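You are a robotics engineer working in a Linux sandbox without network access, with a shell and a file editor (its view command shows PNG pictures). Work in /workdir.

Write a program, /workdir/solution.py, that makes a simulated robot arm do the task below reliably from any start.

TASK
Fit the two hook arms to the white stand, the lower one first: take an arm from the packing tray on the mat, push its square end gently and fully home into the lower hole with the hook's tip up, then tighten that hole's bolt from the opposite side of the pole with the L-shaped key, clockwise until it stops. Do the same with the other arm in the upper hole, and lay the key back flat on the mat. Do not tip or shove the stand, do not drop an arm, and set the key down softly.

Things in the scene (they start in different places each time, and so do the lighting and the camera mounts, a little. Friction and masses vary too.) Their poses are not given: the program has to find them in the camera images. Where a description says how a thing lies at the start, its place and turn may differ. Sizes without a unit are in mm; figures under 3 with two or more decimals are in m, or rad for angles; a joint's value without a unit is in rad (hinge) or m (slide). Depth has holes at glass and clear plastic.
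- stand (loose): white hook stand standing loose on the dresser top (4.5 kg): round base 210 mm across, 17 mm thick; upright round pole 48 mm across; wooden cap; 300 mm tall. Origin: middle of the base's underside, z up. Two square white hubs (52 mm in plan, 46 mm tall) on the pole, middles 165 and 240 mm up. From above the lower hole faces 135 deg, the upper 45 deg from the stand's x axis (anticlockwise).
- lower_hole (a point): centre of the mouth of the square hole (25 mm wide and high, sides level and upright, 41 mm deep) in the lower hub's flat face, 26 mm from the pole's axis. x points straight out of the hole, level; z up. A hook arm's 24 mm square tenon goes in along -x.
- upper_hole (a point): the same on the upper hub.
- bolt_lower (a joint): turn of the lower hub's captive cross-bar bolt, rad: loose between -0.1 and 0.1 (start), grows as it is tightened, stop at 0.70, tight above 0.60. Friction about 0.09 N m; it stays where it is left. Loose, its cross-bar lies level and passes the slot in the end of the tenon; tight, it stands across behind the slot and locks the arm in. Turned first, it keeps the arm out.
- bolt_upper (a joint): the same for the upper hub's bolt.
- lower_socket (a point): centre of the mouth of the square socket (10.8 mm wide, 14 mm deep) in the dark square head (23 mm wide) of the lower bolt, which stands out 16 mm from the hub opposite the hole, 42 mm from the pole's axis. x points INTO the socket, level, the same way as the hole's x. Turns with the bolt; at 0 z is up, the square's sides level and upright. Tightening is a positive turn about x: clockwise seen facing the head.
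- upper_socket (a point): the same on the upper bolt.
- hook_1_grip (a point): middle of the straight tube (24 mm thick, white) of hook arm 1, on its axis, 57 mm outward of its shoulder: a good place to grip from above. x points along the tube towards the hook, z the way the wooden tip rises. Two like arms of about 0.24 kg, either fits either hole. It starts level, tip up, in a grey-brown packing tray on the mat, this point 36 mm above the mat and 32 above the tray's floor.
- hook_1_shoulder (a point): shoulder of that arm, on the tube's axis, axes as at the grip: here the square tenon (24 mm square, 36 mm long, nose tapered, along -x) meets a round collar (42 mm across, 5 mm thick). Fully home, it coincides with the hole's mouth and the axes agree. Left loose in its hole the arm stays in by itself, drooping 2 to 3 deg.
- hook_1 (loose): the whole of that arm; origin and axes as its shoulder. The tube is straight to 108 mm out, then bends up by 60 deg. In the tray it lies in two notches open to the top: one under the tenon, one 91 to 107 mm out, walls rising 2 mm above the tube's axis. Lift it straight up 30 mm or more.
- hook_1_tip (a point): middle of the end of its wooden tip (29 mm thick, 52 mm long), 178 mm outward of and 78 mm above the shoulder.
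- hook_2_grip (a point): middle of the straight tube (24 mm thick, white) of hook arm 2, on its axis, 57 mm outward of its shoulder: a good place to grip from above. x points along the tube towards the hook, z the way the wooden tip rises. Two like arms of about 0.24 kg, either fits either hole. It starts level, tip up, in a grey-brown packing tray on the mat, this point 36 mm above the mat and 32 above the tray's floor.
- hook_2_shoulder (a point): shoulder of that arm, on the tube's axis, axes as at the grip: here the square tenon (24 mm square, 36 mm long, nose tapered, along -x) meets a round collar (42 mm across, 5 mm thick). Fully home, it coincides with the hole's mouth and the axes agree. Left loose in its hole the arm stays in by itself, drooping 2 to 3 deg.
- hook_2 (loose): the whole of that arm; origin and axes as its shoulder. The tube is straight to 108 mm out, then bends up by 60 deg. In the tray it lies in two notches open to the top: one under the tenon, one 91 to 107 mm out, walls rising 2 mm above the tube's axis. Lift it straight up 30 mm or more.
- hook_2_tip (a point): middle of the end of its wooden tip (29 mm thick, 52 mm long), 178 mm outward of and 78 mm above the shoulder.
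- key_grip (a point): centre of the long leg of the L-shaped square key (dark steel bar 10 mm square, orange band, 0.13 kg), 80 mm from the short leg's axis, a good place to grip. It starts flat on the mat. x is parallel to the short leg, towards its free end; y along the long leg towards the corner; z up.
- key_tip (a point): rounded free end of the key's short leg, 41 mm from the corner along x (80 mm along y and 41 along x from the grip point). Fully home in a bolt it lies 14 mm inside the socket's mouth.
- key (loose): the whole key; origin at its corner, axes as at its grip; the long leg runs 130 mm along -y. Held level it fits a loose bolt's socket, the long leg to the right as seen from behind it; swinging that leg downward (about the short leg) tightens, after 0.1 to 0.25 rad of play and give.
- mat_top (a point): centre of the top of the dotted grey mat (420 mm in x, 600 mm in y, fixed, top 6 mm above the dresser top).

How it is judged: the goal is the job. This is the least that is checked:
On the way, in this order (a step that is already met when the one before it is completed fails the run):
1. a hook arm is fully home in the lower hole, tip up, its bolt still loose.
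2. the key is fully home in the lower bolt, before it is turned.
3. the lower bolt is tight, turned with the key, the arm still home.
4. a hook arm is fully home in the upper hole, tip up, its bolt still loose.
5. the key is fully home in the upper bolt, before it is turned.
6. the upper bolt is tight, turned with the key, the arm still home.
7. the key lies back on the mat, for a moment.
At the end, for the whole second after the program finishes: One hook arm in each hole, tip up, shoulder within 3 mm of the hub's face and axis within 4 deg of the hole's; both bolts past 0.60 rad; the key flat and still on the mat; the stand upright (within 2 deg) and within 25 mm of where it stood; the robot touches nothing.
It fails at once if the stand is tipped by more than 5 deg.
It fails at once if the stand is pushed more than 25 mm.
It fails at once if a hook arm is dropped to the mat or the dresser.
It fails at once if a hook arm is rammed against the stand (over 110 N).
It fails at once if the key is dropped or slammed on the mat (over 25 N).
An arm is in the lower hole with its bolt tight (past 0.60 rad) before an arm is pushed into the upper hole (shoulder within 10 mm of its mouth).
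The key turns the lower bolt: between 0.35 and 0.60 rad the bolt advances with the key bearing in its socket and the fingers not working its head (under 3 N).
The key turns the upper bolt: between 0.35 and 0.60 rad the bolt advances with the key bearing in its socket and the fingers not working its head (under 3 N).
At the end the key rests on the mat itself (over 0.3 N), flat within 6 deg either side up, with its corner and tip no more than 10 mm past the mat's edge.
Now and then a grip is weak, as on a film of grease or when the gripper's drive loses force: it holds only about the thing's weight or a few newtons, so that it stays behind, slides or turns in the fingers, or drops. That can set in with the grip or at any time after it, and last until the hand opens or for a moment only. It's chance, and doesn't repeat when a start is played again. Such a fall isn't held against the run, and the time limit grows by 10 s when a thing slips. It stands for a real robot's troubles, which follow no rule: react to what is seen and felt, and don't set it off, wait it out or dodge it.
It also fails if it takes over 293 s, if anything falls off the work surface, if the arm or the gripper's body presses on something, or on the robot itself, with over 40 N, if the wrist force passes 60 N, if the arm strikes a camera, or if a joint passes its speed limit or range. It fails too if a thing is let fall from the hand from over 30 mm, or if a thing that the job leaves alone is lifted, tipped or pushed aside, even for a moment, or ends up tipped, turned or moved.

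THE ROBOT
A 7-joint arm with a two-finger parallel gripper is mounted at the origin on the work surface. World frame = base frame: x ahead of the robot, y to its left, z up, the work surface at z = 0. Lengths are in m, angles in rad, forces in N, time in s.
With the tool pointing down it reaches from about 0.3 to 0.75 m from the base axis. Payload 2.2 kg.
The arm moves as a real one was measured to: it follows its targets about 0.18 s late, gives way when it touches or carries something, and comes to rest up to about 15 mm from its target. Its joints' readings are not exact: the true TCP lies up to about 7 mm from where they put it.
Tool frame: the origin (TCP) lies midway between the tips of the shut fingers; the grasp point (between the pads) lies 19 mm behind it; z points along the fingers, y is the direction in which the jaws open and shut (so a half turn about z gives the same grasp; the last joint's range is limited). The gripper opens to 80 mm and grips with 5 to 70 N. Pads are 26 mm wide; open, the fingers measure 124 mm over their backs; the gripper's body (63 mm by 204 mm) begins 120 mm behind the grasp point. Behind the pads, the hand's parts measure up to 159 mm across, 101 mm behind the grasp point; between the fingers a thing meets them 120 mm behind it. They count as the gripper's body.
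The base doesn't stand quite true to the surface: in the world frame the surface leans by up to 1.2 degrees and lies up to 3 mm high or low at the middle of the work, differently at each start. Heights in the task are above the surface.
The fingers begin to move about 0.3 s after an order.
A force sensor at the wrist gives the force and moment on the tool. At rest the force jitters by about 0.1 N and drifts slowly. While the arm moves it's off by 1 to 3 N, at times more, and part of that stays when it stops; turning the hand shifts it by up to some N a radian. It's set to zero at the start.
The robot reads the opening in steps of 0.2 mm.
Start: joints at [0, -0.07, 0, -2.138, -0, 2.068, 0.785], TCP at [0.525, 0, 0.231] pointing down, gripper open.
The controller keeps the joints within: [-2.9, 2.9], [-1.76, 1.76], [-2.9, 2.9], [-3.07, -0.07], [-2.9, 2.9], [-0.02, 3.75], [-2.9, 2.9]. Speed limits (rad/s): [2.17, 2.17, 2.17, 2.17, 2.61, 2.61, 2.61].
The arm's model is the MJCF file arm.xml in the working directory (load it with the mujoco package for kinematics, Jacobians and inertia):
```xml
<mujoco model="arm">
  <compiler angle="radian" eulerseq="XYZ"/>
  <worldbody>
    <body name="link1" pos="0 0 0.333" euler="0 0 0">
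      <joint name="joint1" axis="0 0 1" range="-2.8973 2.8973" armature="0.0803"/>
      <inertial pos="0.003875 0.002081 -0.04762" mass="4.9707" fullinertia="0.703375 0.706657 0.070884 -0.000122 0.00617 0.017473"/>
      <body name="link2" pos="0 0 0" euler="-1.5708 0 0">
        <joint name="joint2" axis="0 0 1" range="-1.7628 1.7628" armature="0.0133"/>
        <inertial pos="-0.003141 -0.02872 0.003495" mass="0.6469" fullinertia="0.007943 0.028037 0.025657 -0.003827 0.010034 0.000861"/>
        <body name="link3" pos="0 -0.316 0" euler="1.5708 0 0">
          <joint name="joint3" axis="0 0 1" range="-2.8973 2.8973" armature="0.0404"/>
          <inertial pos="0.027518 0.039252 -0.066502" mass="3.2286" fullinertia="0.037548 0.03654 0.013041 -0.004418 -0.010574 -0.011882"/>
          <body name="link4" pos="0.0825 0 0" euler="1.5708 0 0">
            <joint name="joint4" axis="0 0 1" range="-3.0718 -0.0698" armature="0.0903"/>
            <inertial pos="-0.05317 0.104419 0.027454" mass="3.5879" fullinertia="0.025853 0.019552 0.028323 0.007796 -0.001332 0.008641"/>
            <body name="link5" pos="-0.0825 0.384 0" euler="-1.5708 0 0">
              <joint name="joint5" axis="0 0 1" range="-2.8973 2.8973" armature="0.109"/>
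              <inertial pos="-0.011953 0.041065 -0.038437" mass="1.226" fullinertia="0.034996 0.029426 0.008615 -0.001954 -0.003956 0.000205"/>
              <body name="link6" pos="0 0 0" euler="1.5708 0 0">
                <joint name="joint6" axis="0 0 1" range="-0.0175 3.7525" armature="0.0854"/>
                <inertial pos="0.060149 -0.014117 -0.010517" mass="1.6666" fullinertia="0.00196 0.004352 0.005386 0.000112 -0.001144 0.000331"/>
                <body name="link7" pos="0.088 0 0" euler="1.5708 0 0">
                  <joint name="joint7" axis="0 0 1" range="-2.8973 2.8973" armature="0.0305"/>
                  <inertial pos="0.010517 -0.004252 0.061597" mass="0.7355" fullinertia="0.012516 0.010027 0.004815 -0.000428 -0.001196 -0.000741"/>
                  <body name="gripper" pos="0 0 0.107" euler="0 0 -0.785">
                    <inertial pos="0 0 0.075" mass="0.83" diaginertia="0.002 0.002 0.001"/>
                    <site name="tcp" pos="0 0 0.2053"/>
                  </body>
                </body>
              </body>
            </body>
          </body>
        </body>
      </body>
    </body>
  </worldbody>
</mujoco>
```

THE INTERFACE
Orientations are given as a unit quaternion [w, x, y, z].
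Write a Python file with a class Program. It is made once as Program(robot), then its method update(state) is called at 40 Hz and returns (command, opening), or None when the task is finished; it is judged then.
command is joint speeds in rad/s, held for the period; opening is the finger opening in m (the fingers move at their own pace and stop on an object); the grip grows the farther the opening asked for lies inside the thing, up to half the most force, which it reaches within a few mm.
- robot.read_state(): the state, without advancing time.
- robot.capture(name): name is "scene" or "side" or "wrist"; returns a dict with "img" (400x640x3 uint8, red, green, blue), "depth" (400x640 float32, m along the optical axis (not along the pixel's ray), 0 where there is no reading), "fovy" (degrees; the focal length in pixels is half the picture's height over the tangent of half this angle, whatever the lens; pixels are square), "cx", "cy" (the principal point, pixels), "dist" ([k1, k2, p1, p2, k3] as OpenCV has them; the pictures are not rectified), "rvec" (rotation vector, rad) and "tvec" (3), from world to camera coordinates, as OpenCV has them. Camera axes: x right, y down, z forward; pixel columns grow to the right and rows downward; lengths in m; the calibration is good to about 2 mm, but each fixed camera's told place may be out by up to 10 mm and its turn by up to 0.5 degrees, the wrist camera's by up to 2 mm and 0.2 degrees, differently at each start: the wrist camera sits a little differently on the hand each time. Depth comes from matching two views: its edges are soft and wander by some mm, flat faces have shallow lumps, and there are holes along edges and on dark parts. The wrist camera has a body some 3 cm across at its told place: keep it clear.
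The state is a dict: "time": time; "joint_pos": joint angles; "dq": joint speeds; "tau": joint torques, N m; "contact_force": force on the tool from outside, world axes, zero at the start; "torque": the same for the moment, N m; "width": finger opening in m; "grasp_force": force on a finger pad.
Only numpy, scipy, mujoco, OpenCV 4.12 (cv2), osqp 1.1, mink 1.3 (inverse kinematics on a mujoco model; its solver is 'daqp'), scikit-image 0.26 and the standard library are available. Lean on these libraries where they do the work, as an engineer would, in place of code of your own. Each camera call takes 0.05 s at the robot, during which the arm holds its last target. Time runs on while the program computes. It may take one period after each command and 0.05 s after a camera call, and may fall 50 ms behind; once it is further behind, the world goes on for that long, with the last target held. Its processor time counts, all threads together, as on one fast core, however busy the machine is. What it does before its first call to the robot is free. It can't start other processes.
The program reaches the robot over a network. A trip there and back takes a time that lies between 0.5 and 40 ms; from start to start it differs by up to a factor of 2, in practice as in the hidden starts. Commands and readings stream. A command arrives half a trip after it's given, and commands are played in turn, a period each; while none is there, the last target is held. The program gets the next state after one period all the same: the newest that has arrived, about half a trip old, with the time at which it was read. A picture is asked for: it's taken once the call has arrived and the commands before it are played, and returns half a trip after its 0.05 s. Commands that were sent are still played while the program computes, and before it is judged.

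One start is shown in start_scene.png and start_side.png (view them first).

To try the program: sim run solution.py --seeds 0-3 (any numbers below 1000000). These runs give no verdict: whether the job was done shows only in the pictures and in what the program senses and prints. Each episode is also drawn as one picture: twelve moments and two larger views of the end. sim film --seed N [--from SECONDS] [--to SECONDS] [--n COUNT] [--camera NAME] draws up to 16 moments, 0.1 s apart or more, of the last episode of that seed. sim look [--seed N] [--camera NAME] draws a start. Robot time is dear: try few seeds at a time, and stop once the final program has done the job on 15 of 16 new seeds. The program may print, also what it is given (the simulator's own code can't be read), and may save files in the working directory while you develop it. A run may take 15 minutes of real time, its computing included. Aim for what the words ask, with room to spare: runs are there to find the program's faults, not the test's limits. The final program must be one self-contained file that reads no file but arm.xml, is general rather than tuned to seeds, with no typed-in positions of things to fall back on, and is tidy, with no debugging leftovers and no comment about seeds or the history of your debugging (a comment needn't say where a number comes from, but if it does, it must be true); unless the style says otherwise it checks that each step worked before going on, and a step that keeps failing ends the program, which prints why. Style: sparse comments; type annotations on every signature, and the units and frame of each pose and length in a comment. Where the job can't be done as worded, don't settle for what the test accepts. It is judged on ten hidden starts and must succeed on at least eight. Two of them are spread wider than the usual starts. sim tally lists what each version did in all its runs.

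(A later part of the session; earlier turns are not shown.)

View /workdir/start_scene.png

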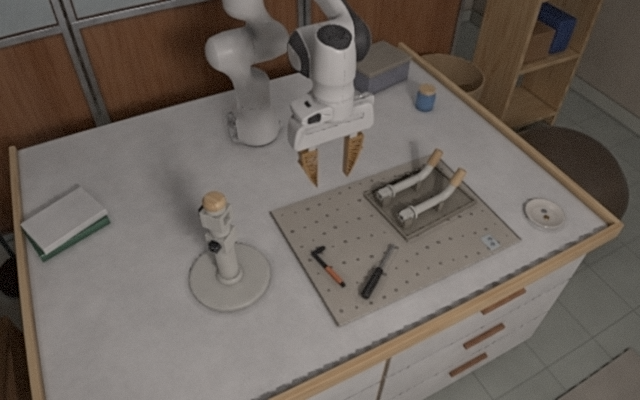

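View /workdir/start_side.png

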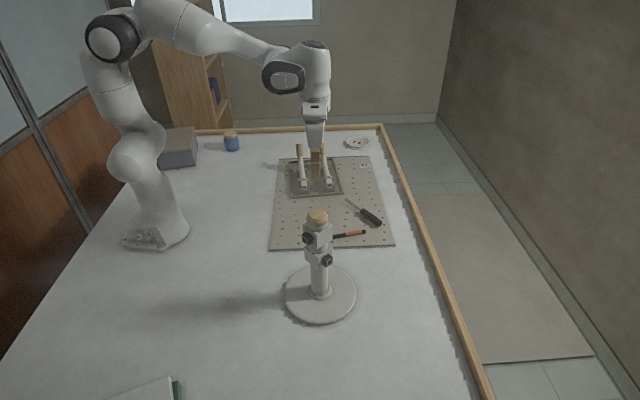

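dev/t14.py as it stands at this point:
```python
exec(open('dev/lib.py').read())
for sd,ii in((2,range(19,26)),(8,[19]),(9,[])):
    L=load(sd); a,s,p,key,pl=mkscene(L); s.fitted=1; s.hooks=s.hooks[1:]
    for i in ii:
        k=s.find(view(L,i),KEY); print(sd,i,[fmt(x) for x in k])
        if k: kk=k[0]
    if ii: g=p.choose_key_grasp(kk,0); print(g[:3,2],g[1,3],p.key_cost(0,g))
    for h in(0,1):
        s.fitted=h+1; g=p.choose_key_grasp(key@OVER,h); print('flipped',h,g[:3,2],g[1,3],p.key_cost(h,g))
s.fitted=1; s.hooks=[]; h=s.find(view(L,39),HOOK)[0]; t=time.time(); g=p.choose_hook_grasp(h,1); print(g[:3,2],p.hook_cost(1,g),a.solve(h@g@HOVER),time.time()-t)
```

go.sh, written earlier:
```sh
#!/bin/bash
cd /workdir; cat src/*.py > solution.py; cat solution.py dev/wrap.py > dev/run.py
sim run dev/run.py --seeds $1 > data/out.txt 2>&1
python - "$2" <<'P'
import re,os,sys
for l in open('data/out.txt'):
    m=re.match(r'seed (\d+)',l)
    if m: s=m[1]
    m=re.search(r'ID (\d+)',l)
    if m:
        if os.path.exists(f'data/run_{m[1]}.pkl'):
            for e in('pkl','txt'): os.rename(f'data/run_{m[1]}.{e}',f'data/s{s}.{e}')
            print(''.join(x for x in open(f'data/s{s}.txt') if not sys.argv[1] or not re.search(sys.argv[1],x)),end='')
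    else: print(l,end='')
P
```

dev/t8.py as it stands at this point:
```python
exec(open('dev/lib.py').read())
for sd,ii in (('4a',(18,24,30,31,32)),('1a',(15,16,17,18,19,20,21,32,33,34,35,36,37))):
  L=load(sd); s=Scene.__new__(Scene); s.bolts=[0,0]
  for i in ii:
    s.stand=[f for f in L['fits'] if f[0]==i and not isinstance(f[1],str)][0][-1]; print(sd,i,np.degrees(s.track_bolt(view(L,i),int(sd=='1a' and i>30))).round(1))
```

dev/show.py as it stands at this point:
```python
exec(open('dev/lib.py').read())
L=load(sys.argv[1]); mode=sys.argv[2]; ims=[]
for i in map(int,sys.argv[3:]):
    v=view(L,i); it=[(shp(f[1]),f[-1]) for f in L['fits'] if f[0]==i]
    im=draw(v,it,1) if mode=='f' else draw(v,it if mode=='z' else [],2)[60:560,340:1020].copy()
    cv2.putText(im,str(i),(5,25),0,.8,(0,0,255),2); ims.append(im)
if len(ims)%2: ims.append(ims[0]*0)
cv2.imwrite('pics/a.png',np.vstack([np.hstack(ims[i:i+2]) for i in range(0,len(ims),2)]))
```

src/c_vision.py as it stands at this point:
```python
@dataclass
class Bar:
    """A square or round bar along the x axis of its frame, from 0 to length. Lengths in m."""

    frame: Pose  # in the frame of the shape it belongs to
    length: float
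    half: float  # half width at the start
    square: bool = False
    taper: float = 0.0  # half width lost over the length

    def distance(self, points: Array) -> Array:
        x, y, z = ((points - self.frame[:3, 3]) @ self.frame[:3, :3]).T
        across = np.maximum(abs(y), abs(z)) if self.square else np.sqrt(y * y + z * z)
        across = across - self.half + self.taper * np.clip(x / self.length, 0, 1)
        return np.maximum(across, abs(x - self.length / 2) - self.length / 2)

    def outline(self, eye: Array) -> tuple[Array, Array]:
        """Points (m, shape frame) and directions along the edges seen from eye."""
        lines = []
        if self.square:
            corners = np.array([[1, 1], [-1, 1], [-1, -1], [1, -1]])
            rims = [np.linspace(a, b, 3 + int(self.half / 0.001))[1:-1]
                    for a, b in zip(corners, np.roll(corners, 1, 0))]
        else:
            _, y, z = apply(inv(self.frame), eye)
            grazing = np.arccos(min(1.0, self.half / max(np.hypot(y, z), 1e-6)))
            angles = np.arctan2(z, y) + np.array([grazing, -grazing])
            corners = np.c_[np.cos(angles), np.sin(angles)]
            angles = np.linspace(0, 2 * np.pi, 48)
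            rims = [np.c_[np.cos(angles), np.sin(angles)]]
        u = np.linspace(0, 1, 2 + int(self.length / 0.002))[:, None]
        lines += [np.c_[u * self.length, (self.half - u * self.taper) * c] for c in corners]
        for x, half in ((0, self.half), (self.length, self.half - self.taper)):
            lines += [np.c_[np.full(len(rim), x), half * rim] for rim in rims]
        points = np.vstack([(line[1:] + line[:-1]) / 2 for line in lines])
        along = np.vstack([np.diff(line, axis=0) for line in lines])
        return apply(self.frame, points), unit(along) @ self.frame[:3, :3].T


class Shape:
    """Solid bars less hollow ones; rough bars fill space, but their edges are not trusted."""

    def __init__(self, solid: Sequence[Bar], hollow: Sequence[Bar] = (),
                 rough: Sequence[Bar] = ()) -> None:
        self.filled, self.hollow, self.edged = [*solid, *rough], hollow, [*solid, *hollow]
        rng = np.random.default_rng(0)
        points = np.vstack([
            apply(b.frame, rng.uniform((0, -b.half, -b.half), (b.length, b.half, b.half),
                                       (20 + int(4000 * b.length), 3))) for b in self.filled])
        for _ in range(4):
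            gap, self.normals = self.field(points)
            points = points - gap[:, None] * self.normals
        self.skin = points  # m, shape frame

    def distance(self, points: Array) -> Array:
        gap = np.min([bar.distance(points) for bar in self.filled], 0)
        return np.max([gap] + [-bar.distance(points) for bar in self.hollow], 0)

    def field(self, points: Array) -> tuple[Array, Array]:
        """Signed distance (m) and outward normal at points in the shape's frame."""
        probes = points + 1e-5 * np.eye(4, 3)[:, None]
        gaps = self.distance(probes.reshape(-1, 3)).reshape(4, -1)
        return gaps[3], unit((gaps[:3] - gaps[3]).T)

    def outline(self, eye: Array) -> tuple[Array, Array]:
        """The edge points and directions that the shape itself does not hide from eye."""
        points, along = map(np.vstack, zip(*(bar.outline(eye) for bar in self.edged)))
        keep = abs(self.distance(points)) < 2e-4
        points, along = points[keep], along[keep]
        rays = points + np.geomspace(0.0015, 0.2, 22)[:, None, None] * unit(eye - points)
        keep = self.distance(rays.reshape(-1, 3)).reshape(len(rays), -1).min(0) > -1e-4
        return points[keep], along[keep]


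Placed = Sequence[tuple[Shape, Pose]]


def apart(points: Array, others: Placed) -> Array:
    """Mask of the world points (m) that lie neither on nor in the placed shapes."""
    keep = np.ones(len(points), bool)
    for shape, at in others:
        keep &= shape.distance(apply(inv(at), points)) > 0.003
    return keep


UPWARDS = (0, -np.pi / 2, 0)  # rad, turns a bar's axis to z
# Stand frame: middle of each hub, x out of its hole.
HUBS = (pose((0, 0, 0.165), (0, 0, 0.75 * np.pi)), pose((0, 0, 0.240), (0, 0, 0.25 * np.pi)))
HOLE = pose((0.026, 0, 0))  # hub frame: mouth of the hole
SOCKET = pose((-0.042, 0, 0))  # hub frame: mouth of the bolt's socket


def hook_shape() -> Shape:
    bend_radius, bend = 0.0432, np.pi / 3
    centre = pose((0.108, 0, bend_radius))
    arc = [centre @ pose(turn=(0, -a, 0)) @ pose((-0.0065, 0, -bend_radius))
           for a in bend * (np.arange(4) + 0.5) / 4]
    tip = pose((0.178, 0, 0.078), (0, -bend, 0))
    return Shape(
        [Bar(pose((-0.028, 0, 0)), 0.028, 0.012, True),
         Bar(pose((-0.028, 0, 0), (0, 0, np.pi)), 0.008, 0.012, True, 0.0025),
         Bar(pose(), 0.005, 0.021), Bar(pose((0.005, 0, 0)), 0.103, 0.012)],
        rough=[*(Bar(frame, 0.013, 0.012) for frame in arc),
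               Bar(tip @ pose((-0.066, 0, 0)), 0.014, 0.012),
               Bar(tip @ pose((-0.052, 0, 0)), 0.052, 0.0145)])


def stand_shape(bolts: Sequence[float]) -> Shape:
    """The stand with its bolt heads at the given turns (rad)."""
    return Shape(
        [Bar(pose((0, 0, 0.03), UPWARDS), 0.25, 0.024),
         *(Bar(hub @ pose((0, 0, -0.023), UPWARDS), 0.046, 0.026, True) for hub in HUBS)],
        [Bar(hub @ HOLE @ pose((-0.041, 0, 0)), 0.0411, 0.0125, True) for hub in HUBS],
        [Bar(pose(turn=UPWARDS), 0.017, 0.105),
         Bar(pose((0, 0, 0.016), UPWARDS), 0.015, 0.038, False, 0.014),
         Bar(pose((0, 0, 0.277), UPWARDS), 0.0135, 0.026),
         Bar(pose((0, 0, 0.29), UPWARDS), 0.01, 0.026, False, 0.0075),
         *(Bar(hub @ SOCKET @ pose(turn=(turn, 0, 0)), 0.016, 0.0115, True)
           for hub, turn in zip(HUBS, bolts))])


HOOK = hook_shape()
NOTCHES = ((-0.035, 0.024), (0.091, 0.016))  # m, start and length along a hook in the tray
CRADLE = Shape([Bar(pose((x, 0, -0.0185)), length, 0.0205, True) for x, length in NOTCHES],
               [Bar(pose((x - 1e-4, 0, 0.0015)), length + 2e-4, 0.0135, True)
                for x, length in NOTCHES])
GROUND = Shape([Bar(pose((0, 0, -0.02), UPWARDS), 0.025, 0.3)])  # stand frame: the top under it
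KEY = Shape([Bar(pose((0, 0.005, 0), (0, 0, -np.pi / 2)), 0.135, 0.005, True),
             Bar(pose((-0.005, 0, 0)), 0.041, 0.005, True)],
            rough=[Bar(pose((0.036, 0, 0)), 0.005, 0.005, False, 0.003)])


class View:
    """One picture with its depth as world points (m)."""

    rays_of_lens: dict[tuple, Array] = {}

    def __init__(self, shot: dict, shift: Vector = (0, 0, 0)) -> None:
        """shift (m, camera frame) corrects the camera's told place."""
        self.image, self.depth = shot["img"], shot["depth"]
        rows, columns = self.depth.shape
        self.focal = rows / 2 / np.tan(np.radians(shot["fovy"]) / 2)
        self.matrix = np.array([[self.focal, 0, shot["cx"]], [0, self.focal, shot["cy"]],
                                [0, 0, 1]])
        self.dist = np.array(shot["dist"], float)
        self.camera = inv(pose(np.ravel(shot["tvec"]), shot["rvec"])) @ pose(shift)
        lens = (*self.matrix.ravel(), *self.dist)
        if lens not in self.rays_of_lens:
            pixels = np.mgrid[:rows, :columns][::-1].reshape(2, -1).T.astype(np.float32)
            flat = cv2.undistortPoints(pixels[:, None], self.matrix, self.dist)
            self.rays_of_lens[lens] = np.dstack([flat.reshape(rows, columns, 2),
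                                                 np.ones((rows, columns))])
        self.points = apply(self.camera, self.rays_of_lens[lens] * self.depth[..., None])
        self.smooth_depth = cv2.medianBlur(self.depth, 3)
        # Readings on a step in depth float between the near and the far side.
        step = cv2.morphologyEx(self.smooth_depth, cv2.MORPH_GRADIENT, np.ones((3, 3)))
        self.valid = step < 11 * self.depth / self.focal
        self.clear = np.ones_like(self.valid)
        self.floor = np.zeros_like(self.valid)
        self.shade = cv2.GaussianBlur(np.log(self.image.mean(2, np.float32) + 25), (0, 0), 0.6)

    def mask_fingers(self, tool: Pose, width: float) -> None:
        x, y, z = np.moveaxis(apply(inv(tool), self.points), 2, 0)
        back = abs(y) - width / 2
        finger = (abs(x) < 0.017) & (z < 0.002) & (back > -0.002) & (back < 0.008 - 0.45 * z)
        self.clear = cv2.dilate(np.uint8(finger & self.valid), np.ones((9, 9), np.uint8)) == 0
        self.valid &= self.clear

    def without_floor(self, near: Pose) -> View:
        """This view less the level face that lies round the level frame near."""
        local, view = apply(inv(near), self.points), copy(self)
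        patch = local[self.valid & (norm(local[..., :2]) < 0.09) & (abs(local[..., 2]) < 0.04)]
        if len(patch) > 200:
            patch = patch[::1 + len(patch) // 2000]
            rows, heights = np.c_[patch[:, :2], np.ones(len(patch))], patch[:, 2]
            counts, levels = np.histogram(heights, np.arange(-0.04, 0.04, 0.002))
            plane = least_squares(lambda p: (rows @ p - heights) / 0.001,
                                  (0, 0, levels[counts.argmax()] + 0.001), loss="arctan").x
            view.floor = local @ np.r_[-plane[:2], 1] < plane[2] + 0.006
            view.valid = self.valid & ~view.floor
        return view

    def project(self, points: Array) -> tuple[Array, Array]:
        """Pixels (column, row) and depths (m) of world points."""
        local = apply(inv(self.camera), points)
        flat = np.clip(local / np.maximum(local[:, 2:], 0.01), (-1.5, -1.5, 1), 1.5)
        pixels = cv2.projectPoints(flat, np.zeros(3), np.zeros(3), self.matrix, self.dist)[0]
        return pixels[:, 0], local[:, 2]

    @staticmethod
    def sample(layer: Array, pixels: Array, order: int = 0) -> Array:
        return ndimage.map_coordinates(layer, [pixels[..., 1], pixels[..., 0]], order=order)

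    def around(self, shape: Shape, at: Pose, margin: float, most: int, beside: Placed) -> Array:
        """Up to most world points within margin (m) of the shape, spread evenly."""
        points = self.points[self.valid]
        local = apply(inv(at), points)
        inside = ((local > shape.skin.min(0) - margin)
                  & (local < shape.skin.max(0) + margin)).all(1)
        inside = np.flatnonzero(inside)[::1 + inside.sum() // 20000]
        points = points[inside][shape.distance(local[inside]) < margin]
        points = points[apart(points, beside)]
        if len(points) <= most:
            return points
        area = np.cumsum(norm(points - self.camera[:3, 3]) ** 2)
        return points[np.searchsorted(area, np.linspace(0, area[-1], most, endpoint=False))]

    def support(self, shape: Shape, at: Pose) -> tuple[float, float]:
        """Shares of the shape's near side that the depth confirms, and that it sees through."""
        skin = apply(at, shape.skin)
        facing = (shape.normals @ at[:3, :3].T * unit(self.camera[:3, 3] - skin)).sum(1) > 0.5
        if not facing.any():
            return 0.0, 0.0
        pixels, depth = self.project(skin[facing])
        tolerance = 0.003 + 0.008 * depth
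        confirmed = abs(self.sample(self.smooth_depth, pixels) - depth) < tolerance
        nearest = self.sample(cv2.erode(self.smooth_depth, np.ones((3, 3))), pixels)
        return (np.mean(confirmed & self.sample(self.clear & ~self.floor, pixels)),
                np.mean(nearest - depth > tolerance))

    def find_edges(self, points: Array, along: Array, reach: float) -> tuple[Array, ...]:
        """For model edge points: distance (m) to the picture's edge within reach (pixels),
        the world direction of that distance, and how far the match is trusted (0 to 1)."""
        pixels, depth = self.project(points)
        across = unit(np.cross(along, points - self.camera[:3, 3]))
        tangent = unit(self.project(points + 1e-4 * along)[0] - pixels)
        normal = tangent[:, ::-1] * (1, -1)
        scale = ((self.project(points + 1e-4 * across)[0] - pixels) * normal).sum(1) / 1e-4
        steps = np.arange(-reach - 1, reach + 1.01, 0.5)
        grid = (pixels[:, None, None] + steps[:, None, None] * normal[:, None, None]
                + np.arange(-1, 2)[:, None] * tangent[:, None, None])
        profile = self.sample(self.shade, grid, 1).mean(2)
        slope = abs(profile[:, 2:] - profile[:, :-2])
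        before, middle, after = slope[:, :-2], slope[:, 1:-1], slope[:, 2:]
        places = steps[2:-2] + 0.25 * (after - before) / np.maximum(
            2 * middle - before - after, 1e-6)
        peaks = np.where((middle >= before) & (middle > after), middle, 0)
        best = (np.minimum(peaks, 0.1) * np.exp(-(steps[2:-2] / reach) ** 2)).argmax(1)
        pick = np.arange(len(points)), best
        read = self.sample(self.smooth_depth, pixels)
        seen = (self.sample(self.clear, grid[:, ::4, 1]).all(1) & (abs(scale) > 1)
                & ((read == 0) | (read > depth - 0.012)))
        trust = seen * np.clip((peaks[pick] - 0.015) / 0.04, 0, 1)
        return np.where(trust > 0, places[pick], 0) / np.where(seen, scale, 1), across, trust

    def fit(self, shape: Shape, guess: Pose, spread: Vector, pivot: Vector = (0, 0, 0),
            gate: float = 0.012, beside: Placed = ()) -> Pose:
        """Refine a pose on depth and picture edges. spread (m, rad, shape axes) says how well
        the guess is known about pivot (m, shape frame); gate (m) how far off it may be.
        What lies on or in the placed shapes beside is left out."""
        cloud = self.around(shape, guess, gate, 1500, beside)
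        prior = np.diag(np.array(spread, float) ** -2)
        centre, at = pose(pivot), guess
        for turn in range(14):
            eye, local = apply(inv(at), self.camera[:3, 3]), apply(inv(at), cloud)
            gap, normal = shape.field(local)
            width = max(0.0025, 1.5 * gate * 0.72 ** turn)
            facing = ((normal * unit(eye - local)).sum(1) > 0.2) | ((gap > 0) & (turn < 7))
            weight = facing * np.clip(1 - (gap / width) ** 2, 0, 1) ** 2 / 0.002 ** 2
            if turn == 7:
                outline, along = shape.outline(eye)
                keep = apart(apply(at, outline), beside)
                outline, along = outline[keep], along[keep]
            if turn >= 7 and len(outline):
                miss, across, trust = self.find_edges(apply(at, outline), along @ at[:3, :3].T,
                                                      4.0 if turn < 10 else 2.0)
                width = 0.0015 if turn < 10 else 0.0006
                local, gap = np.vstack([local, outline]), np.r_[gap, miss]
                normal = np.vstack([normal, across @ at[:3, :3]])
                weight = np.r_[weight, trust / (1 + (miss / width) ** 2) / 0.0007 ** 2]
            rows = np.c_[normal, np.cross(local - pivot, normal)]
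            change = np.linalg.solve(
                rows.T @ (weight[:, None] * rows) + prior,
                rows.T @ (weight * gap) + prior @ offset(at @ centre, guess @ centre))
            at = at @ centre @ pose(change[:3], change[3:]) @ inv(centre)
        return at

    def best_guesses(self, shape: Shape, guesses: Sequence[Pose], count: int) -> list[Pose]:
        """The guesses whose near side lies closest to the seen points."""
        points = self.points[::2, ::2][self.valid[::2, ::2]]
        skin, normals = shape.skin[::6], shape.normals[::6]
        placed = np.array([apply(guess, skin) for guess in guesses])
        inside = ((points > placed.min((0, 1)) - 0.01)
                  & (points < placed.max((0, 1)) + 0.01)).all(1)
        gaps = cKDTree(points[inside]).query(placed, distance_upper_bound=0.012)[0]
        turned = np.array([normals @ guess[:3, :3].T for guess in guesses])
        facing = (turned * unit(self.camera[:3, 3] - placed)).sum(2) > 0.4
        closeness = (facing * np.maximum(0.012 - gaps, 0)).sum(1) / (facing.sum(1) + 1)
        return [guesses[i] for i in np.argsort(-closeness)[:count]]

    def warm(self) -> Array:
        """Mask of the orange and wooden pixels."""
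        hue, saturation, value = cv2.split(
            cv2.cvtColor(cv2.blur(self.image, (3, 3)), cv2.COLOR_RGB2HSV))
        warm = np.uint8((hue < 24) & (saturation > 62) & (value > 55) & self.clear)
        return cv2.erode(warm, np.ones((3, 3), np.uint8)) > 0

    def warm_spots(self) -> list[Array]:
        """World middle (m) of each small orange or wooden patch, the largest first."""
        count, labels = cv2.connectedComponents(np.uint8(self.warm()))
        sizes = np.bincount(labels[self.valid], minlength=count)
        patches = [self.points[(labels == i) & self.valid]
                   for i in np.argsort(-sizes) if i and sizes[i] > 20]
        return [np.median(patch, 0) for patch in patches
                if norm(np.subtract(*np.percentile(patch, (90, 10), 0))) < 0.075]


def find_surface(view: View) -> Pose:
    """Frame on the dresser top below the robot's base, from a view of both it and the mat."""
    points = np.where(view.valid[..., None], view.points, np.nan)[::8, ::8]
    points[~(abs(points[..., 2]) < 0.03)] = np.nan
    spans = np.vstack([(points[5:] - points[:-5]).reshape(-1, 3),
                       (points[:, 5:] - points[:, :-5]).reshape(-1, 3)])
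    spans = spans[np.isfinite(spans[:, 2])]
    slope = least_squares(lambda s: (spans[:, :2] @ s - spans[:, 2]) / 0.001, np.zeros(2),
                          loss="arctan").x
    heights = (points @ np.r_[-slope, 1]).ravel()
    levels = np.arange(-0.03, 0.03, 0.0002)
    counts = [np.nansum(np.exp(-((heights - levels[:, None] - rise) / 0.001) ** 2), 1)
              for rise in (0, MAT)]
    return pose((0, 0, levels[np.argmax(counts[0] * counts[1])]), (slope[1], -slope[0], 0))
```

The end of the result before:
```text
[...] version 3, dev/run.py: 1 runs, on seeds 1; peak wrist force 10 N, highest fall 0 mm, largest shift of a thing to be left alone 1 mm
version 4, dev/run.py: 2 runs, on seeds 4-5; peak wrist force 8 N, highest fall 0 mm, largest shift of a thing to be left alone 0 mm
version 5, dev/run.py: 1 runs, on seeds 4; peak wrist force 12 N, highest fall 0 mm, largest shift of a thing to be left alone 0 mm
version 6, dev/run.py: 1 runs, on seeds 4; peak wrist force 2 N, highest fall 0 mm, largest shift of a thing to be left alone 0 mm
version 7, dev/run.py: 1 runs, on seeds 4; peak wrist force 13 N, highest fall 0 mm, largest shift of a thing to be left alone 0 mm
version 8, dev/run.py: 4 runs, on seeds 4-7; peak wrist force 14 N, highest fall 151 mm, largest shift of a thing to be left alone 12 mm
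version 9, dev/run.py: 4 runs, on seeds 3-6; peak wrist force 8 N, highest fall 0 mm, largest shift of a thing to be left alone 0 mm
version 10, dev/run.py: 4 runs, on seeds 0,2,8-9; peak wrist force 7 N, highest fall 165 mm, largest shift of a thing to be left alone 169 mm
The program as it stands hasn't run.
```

```bash
cd /workdir && cat > dev/t15.py <<'E'
exec(open('dev/lib.py').read())
ims=[]
for sd,ii in((2,range(19,26)),(8,[19,20])):
    L=load(sd); a,s,p,key,pl=mkscene(L)
    for i in ii:
        v=view(L,i); res=[]
        o=View.support
        def sup(self,sh,at): r=o(self,sh,at); res.append((at,r,self)); return r
        View.support=sup; k=s.find(v,KEY); View.support=o
        for at,r,_ in res: print(sd,i,fmt(at),np.round(r,2),round(s.height(apply(at,KEY_BAND))*1e3,1))
        if i==19:
            im=draw(v,[(KEY,r[0]) for r in res[:1]],1); ims.append(im); m=im.copy(); m[res[0][2].floor]=(255,0,0); ims.append(m)
cv2.imwrite('pics/a.png',np.vstack([np.hstack(ims[:2]),np.hstack(ims[2:])]))
E
python dev/t15.py
```

View /workdir/pics/a.png

```text
2 19 [ 708.66 -145.67    9.65 -134.42 -119.66   -2.71] [0.42 0.  ] 5.3
2 19 [ 708.65 -144.99    8.48 -129.7  -114.72  -11.92] [0.43 0.  ] 5.2
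2 20 [ 535.35 -179.93   14.44   -0.37   -0.49  115.75] [0.45 0.39] 12.8
2 20 [ 536.34 -180.95   15.46   -5.53    6.61  116.68] [0.46 0.34] 9.6
2 21 [ 556.2  -188.13   13.32   -0.81   -1.25  120.01] [0.51 0.3 ] 12.4
2 21 [ 715.63 -139.66   12.53 -132.11 -118.3    -7.59] [0.16 0.  ] 7.6
2 22 [ 622.3  -217.86   15.72 -179.38   -8.11   -1.69] [0.64 0.29] 13.7
2 22 [ 621.03 -221.67   15.55    0.42    0.93 -175.58] [0.67 0.22] 13.9
2 23 [ 525.57 -170.91   13.41   -0.98   -0.94  113.78] [0.31 0.32] 12.7
2 23 [ 532.21 -119.48   10.57   75.34  -86.13   55.42] [0.09 0.  ] 8.1
2 25 [ 718.72 -133.98   11.65  132.86  120.44    1.77] [0.19 0.  ] 6.8
2 25 [ 718.53 -135.36   10.5    67.2    59.77  -77.76] [0.08 0.  ] 7.0
8 19 [ 585.97 -219.24   12.7  -175.92   23.3    -3.17] [1. 0.] 11.3
8 20 [ 585.53 -218.57    8.68 -175.8    23.01   -0.04] [1. 0.] 7.2
```

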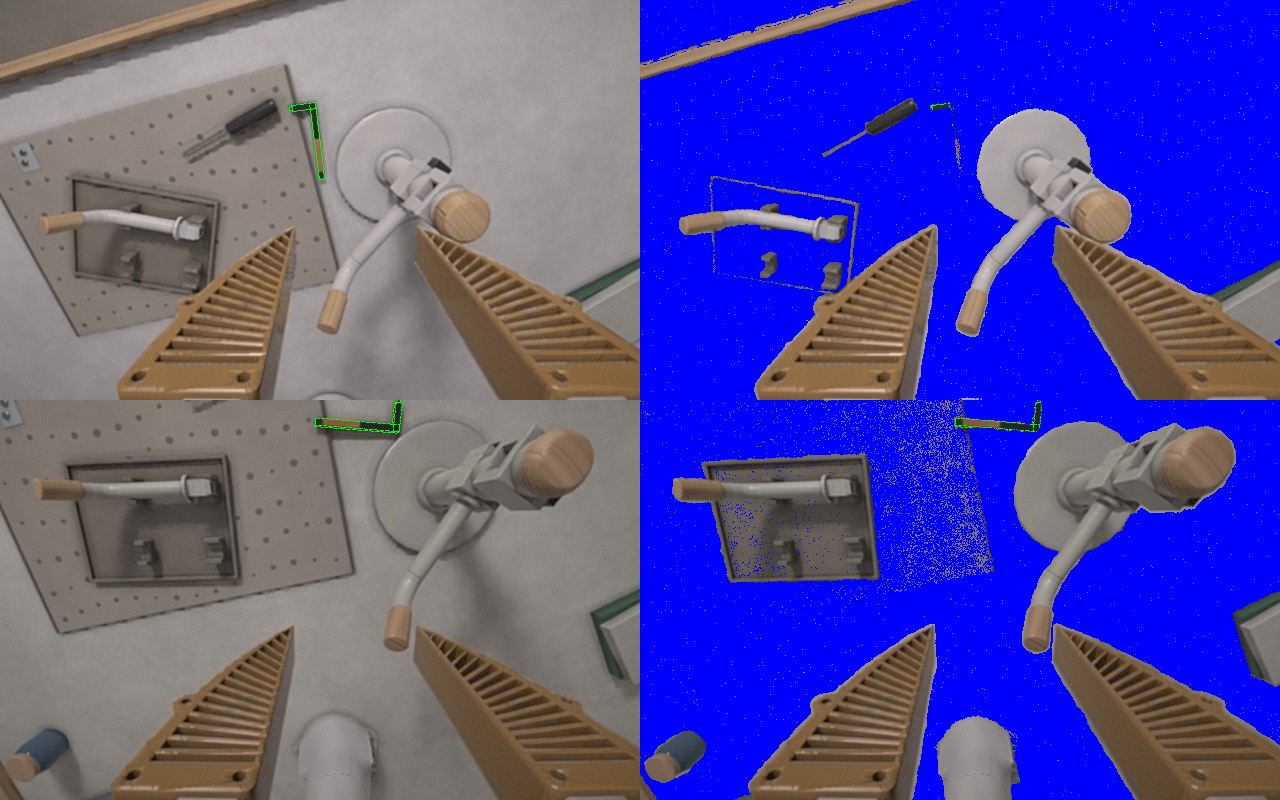

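```bash
cd /workdir && python - <<'E'
exec(open('dev/rep.py').read())
rep('src/c_vision.py','''            view.floor = local @ np.r_[-plane[:2], 1] < plane[2] + 0.006
''','''            low = local @ np.r_[-plane[:2], 1] < plane[2] + 0.006
            # The key beside the mat is hardly higher than it, but dark and orange.
            view.floor = low & (self.shade > np.median(self.shade[low][::50]) - 0.7) & ~self.warm()
''')
E
python dev/t15.py; python dev/t14.py; cat dev/fault.py; cat dev/faults.json
```

```text
2 19 [ 708.57 -146.03    8.1  -134.98 -118.93   -1.92] [0.91 0.  ] 4.3
2 20 [ 535.21 -178.93   14.71    0.54    1.32  116.55] [0.54 0.37] 10.5
2 20 [ 710.84 -144.3    11.76  -59.06  -52.58  -85.04] [0.35 0.  ] 7.2
2 21 [ 715.19 -141.29    9.81 -134.13 -118.88   -2.5 ] [0.87 0.  ] 6.2
2 22 [ 540.67 -174.4    15.52    0.98    2.05  118.88] [0.5  0.21] 10.1
2 22 [ 536.22 -115.61    7.43   -0.75   -3.26   82.88] [0.34 0.23] 8.4
2 23 [ 533.61 -120.86    7.92   -0.86   -0.28   82.21] [0.38 0.  ] 6.4
2 23 [ 527.62 -121.57    7.24   53.72  -62.8    69.63] [0.35 0.  ] 6.3
2 25 [ 718.22 -137.83    8.71  134.49  118.67   -0.2 ] [0.8 0. ] 5.2
8 19 [ 586.01 -219.26   12.69 -175.92   23.26   -3.23] [0.99 0.  ] 11.3
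8 20 [ 585.56 -218.62    8.73 -175.83   22.72    0.37] [1. 0.] 7.2
2 19 [array([ 708.57, -146.03,    8.1 , -134.98, -118.93,   -1.92])]
2 20 []
2 21 [array([ 715.19, -141.29,    9.81, -134.13, -118.88,   -2.5 ])]
2 22 []
2 23 []
2 24 []
2 25 [array([ 718.22, -137.83,    8.71,  134.49,  118.67,   -0.2 ])]
[-0. -0.  1.] -0.09 1.3284634372778188
flipped 0 [-0. -0.  1.] -0.105 0.7348068797071766
flipped 1 [-0.    0.2   0.98] -0.075 2.7915576482427647e-13
8 19 [array([ 586.01, -219.26,   12.69, -175.92,   23.26,   -3.23])]
[-0. -0.  1.] -0.105 0.734806879706948
flipped 0 [-0. -0.  1.] -0.105 0.734806879706948
flipped 1 [-0.    0.39  0.92] -0.075 2.2199806963117831e-13
flipped 0 [-0. -0.  1.] -0.105 0.7348068797085694
flipped 1 [-0. -0.  1.] -0.075 0.2726918448975272
[-0.3  -0.9  -0.32] inf (array([ 0.57,  0.99, -0.  , -0.96, -0.19,  1.35,  2.54]), np.float64(2.931272298066605e-16)) 0.6359114646911621
import json
_Q=json.load(open('dev/faults.json'))
_ph={}
def _mark(cls,name):
    o=getattr(cls,name)
    def w(s,*a,**k):
        p=LOG['p']; l=getattr(getattr(p,'scene',None),'load',None); key=name+('' if l is None else 'H' if l is HOOK else 'K')
        _ph.setdefault(key,[]).append(len(LOG['st'])); return (yield from o(s,*a,**k))
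    setattr(cls,name,w)
for n in('go','swing_key','seat_key','push_hook','withdraw_key'): _mark(_P,n)
def FAULT(s,r):
    if not hasattr(s,'_f'):
        n=abs([c for c,_,_ in LOG['shots'] if c['fovy']<65][0]['tvec'][0]); s._f=min(_Q,key=lambda q:abs(q[0]-n))[1]; s._d=set()
    for i,(key,k,t,dur,op) in enumerate(s._f):
        if len(_ph.get(key,[]))>k and 0<=len(LOG['st'])-_ph[key][k]-t*40<dur*40:
            if i not in s._d: s._d.add(i); note(f'INJECT {key} {op}')
            return r[0],op
    return r
[[0.5391356776804984, [["goH", 0, 1.8, 0.8, 0.04], ["seat_keyK", 0, 2.4, 0.7, 0.016]]], [0.555696544862273, [["goK", 0, 2.0, 0.7, 0.03]]], [0.5373488688605921, [["goK", 0, 1.5, 0.6, 0.0098], ["goH", 1, 0.8, 0.5, 0.0238]]], [0.5427850327895574, [["goH", 1, 1.3, 0.8, 0.04], ["swing_keyK", 0, 1.5, 0.7, 0.016]]]]
```

```bash
cd /workdir && dev/go.sh 2,8,9 'route|fingers 0|held|collar|press' dev/fault.py
```

```text
seed 2: ran (196.97 s, 15.17 s of it while the program computed)
  peaks (forces smoothed over 0.04 s; joint_speed as a share of its limit): {'wrist_N': 7.02, 'joint_speed': 0.63}
  printed:
   1.9 [2]    . find [array([472.2, 185.1,  46.1,  -1.1,  -1.4,  65.1]), array([563.5, 143.1,  46.9,  -0.1,  -0.9,  65.6])]
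   1.9 [3]    . find [array([460.7,  17.1,  12.4,  -0.4,  -1.3,  81.2])]
   1.9 [4] finding the parts: ok
   5.1 [5]    . STAND [ 566.6 -264.8   -1.1    0.1   -0.8   -6.4]
   5.1 [5] finding the stand: ok
   5.1 [5]    . place 36 [500.7  17.1  13.1  -0.3  -1.2  81.2]
   5.1 [5]    . GRASP hook z [-0.3   0.   -0.96] cost 0.00
  27.3 [14] fitting the lower arm: ok
  27.3 [15]    . SEAT [ 1.4 -0.1 -0.2 -0.3  2.9  0.2]
  27.3 [15] checking that the lower arm is home: ok
  27.3 [15]    . GRASP key z [ 0. -0. -1.] r -0.075 cost 0.59
  41.9 [17] INJECT goK 0.03
  42.2 [17]    . WEAK True 7.9 w 8.4
  45.5 [18] tightening the lower bolt: it slipped out of the fingers
  45.5 [18]    . WEAK False 0.0 w 0.4
  48.8 [19]    . find [array([ 707.8, -146.2,    7.6, -135. , -118.6,   -1.8])]
  48.8 [19]    . GRASP key z [-0.   -0.25  0.97] r -0.060 cost 17.68
  60.9 [20]    . WEAK True 16.2 w 5.6
  61.1 [20] tightening the lower bolt: the key stayed behind
  61.1 [20]    . GRASP key z [-0.   -0.25  0.97] r -0.060 cost 17.68
  61.1 [20]    . WEAK False 0.0 w 0.4
  81.9 [24]    . LAID [ 36.2  -1.5   0.1   0.6 179.3   0.3]
  81.9 [24] tightening the lower bolt: the key needs a better grip
  81.9 [24]    . GRASP key z [-0. -0.  1.] r -0.105 cost 0.73
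  96.7 [27]    . BOLT -0.045 key [-23.6  -6.6   5.9 179.8  -2.1   0. ] F [-0.65 -0.33 -1.36]
 104.2 [30]    . BOLT -0.025 key [ 14.9   0.1  -0.  176.9  -3.8   0.7] F [-2.13  0.83  0.09]
 104.2 [30]    . SWING 0.95 [-0.19  0.   -5.08] [0.71 0.3 ]
 109.5 [31]    . SLIP [ -2.2 -20.9  63.8  35.2  -3.6   0.3] [0.69 0.  ] w 9.0 g 4
 109.5 [31]    . BOLT 0.720 key [  14.4   -0.5   -0.2 -131.     1.9    3.9] F [-0.83  1.23  0.41]
 112.7 [32]    . BOLT 0.700 key [ -15.2    4.3   -5.8 -133.4    0.6    2.8] F [-0.17 -0.08 -0.27]
 112.7 [32] tightening the lower bolt: ok
 127.1 [35]    . LAID [ 36.4  -0.   -5.1   0.1 179.1  -0.1]
 127.1 [35] laying the key back: ok
 127.1 [35]    . GRASP hook z [-0.3   0.   -0.96] cost 0.19
 150.2 [45] fitting the upper arm: ok
 150.2 [46]    . SEAT [ 1.   0.6 -0.4 -0.1  3.   0.8]
 150.2 [46] checking that the upper arm is home: ok
 150.2 [46]    . GRASP key z [-0.    0.2   0.98] r -0.075 cost 0.00
 167.7 [49]    . BOLT 0.095 key [-21.6  -0.2  -1.8 179.4   0.2   0.1] F [-0.27 -0.74 -1.46]
 175.4 [52]    . BOLT 0.090 key [  14.7    0.3   -0.3 -175.3    4.9    2.2] F [-2.39  1.46  0.49]
 175.4 [52]    . SWING 0.82 [-1.84  0.   -4.1 ] [0.18 1.  ]
 179.5 [53]    . BOLT 0.705 key [  14.5    0.2    0.3 -126.8    0.2    7.9] F [-2.9   2.17 -3.9 ]
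 182.7 [54]    . SLIP [ 5.4 -0.2 -6.2 -4.4  3.9 -2.1] [0.56 0.  ] w 5.4 g 35
 182.7 [54]    . BOLT 0.710 key [ -11.1   -3.8    8.2 -142.2    1.6    1.4] F [-0.08  0.01 -0.15]
 182.7 [54] tightening the upper bolt: ok
 194.7 [57]    . LAID [ 35.4  -0.6  -2.3  -0.9 178.9  -0. ]
 194.7 [57] laying the key back: ok
 194.7 [57] done
seed 8: ran (235.27 s, 13.09 s of it while the program computed)
  peaks (forces smoothed over 0.04 s; joint_speed as a share of its limit): {'wrist_N': 8.0, 'joint_speed': 0.62}
  printed:
   1.9 [2]    . find [array([465.9, 140.7,  46.2,  -0.7,  -0.2,  80.1]), array([564.1, 123.4,  46.7,  -0.8,  -0. ,  80.1])]
   1.9 [3]    . find [array([495.5, -25.8,  16. ,  -0.5,  -0.1,  91.4])]
   1.9 [4] finding the parts: ok
   5.3 [5]    . STAND [ 473.9 -277.1    5.3   -0.9    0.1    2.3]
   5.3 [5] finding the stand: ok
   5.3 [5]    . place 29 [455.5 -25.8  15.8  -0.5   0.1  91.4]
   5.3 [5]    . GRASP hook z [-0.39  0.   -0.92] cost 0.01
  28.3 [14] fitting the lower arm: ok
  28.3 [15]    . SEAT [ 1.2  0.  -0.7 -0.8  2.7  0.2]
  28.3 [15] checking that the lower arm is home: ok
  28.3 [15]    . GRASP key z [ 0. -0. -1.] r -0.075 cost 0.20
  42.8 [17] INJECT goK 0.0098
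  43.1 [17]    . WEAK True 8.2 w 8.4
  46.3 [18] tightening the lower bolt: it slipped out of the fingers
  46.3 [18]    . WEAK False 0.0 w 0.4
  49.4 [19]    . find []
  51.6 [20]    . find [array([ 629.2, -231.3,   10. ,    3.3,   -4. ,  174.8])]
  51.6 [20]    . GRASP key z [ 0. -0. -1.] r -0.075 cost 0.20
  64.7 [23]    . BOLT -0.090 key [-25.4  -1.4   3.6  -0.3  -0.5  -0.9] F [-0.44 -0.98 -1.46]
  70.2 [25]    . BOLT -0.110 key [15.1  0.   0.8 -5.3 -0.2  0.6] F [-2.44  0.57 -1.13]
  70.2 [25]    . SWING 0.99 [-0.   0.  -8.5] [0.15 1.  ]
  75.0 [26]    . BOLT 0.695 key [14.4 -0.8  0.1 52.1 -0.8 -0.3] F [-1.41 -2.34 -0.17]
  77.9 [27]    . BOLT 0.695 key [-17.2   2.7  -3.3  42.4  -0.8  -0.9] F [-0.1  -0.02 -1.16]
  77.9 [27] tightening the lower bolt: ok
  90.9 [30]    . LAID [-0.6 -0.1 -2.5 -0.4 -1.   0.6]
  90.9 [30] laying the key back: ok
  90.9 [30]    . GRASP hook z [-0.3   0.   -0.96] cost 0.15
 102.2 [34] INJECT goH 0.0238
 102.5 [34]    . WEAK True 8.9 w 21.9
 104.0 [35] fitting the upper arm: it slipped out of the fingers
 104.0 [35]    . WEAK False 0.0 w 0.4
 106.9 [36]    . find [array([489.7, -67.1,  32.6, -60.9, -29.6,  44.2])]
 106.9 [36]    . GRASP hook z [ 0.    0.91 -0.41] cost inf
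 127.8 [42] fitting the upper arm: the arm needs a better grip
 127.8 [42]    . GRASP hook z [-0.3   0.   -0.96] cost 0.15
 133.6 [43] fitting the upper arm: the arm is not where it was seen
 138.3 [44]    . find [array([462.8, 145.9,  50.5, -81.7, -67.3,  58.9])]
 138.3 [44]    . GRASP hook z [-0.3   0.74 -0.61] cost 25.66
 161.1 [50] fitting the upper arm: the arm needs a better grip
 161.1 [50]    . GRASP hook z [-0.3   0.   -0.96] cost 0.15
 187.2 [60] fitting the upper arm: ok
 187.2 [61]    . SEAT [ 1.6 -0.  -1.4 -0.2  2.6  0.8]
 187.2 [61] checking that the upper arm is home: ok
 187.2 [61]    . GRASP key z [ 0. -0. -1.] r -0.075 cost 0.27
 204.5 [64]    . BOLT -0.055 key [-20.   -3.3   6.   -0.2  -0.   -0.8] F [-0.15 -0.91 -1.  ]
 210.1 [66]    . BOLT -0.070 key [15.   0.4  0.3 -3.2 -0.8  0.6] F [-2.47  0.52 -0.17]
 210.1 [66]    . SWING 0.96 [-0.  0. -5.] [0.33 0.7 ]
 215.4 [67]    . SLIP [-0.6 -1.8 14.  10.  -4.1  0.3] [0.46 0.  ] w 9.2 g 5
 215.4 [67]    . BOLT 0.650 key [14.5  0.3 -0.5 45.3 -4.9 -0.1] F [-0.82 -1.65 -0.28]
 215.4 [67]    . SWING 0.11 [ 0.45  0.   -6.19] [0.29 0.7 ]
 216.8 [68]    . BOLT 0.700 key [14.5 -0.6  0.5 51.2 -6.  -0.6] F [-1.   -1.66 -0.03]
 218.6 [68]    . WEAK True 18.9 w 7.1
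 219.4 [68]    . WEAK False 35.1 w 5.9
 220.2 [69]    . SLIP [  0.5  -2.3 -13.7 -10.5   3.6  -0.6] [0.51 0.  ] w 5.4 g 35
 220.2 [69]    . BOLT 0.705 key [-15.8   3.7  -7.1  38.2  -2.3   0.1] F [ 0.13 -0.26 -0.68]
 220.2 [69] tightening the upper bolt: ok
 232.7 [72]    . LAID [-0.9 -0.8 -2.4 -0.4 -1.   0.3]
 232.7 [72] laying the key back: ok
 232.7 [72] done
seed 9: ran (163.6 s, 12.18 s of it while the program computed)
  peaks (forces smoothed over 0.04 s; joint_speed as a share of its limit): {'wrist_N': 12.0, 'joint_speed': 0.62}
  printed:
   1.9 [2]    . find [array([537.4, 193.1,  41.8,  -0.6,   1.1, 108.4]), array([632.3, 224.2,  42. ,  -1.3,   0.4, 108.1])]
   1.9 [3]    . find [array([524.8, -32.9,  11.8,   0.6,  -1.3,  87.6])]
   1.9 [4] finding the parts: ok
   5.3 [5]    . STAND [ 519.3 -355.3    3.5   -1.2    0.1   -7.9]
   5.3 [5] finding the stand: ok
   5.3 [5]    . place 53 [524.8 -32.9  11.8  -0.5   0.4  87.6]
   5.3 [5]    . GRASP hook z [-0.3   0.   -0.96] cost 0.00
  26.1 [14] fitting the lower arm: ok
  26.1 [15]    . SEAT [ 1.9 -0.1  0.3 -0.6  2.9  0.8]
  26.1 [15] checking that the lower arm is home: ok
  26.1 [15]    . GRASP key z [ 0. -0. -1.] r -0.075 cost 0.53
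  44.8 [18]    . BOLT 0.065 key [-27.2  -7.5   5.8  -0.5   0.1  -1.7] F [-0.43  0.04 -1.5 ]
  50.9 [20]    . BOLT 0.085 key [14.1  0.1  0.6  3.9 -0.   0.5] F [-2.13 -0.25  0.33]
  50.9 [20]    . SWING 0.83 [-0.   0.  -4.5] [0.45 0.55]
  52.6 [20] INJECT swing_keyK 0.016
  55.0 [21]    . BOLT 0.160 key [13.2  2.2  5.4 14.  -0.  -0.1] F [0.09 0.31 0.91]
  55.0 [21] the key slipped and hangs in the socket; gripping it again
  59.6 [21] the grip is weak; gripping again
  61.7 [22]    . BOLT 0.160 key [13.3  0.2  1.7 18.1 -5.1  0.5] F [0.21 0.14 1.31]
  61.7 [22]    . SWING 0.58 [ 0.73  0.   -4.52] [0.43 0.4 ]
  65.2 [23]    . SLIP [ 2.  -4.3 24.  18.9 -2.5 -1.6] [0.48 0.  ] w 9.2 g 4
  65.2 [23]    . BOLT 0.690 key [13.9 -0.7  1.5 50.6 -7.3 -1.7] F [ 0.33 -1.93  1.91]
  69.2 [24]    . BOLT 0.705 key [-17.8   9.1  -1.   43.4  -5.4  -0.7] F [ 0.15  0.08 -0.18]
  69.2 [24] tightening the lower bolt: ok
  83.1 [27]    . LAID [-0.6 -0.9  0.8  0.1 -0.4  0. ]
  83.1 [27] laying the key back: ok
  83.1 [27]    . GRASP hook z [-0.3   0.   -0.96] cost 0.11
  94.5 [31] INJECT goH 0.04
  94.8 [31]    . WEAK True 19.8 w 20.5
  96.5 [32] fitting the upper arm: it slipped out of the fingers
  96.5 [32]    . WEAK False 0.0 w 0.4
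 100.0 [33]    . find [array([683.5, -72.9,  29.2,  56.4,  71. ,  75.1])]
 100.0 [33]    . GRASP hook z [ 0.   -0.99 -0.13] cost inf
 116.6 [39] fitting the upper arm: the arm needs a better grip
 116.6 [39]    . GRASP hook z [ 0.3  -0.74 -0.61] cost 0.23
 125.6 [41]    . SLIP [  6.6   6.8 -14.   -2.8  -0.8  -3.3] [0.28 0.  ] w 19.6 g 35
 143.9 [48] fitting the upper arm: ok
 145.8 [49]    . SEAT [ 1.1 -0.4 -0.4  0.5  2.8 -2.5]
 145.8 [49] checking that the upper arm is home: ok
 145.8 [49]    . GRASP key z [ 0.  -0.1 -1. ] r -0.075 cost 0.47
 159.5 [50] tightening the upper bolt: the hand ran into something
 159.5 [50] tightening the upper bolt: there is no clear path
 159.5 [50] tightening the upper bolt: there is no clear path
 159.5 [50] tightening the upper bolt: there is no clear path
 159.5 [50] tightening the upper bolt: there is no clear path
 159.5 [50] tightening the upper bolt: there is no clear path
 159.5 [50] tightening the upper bolt: there is no clear path
 159.5 [50] tightening the upper bolt: there is no clear path
 159.5 [50] giving up: tightening the upper bolt keeps failing: there is no clear path
seed 2 drawn, picture: /workdir/pics/film_36_2.png
seed 8 drawn, picture: /workdir/pics/film_36_8.png
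seed 9 drawn, picture: /workdir/pics/film_36_9.png
3 run
```

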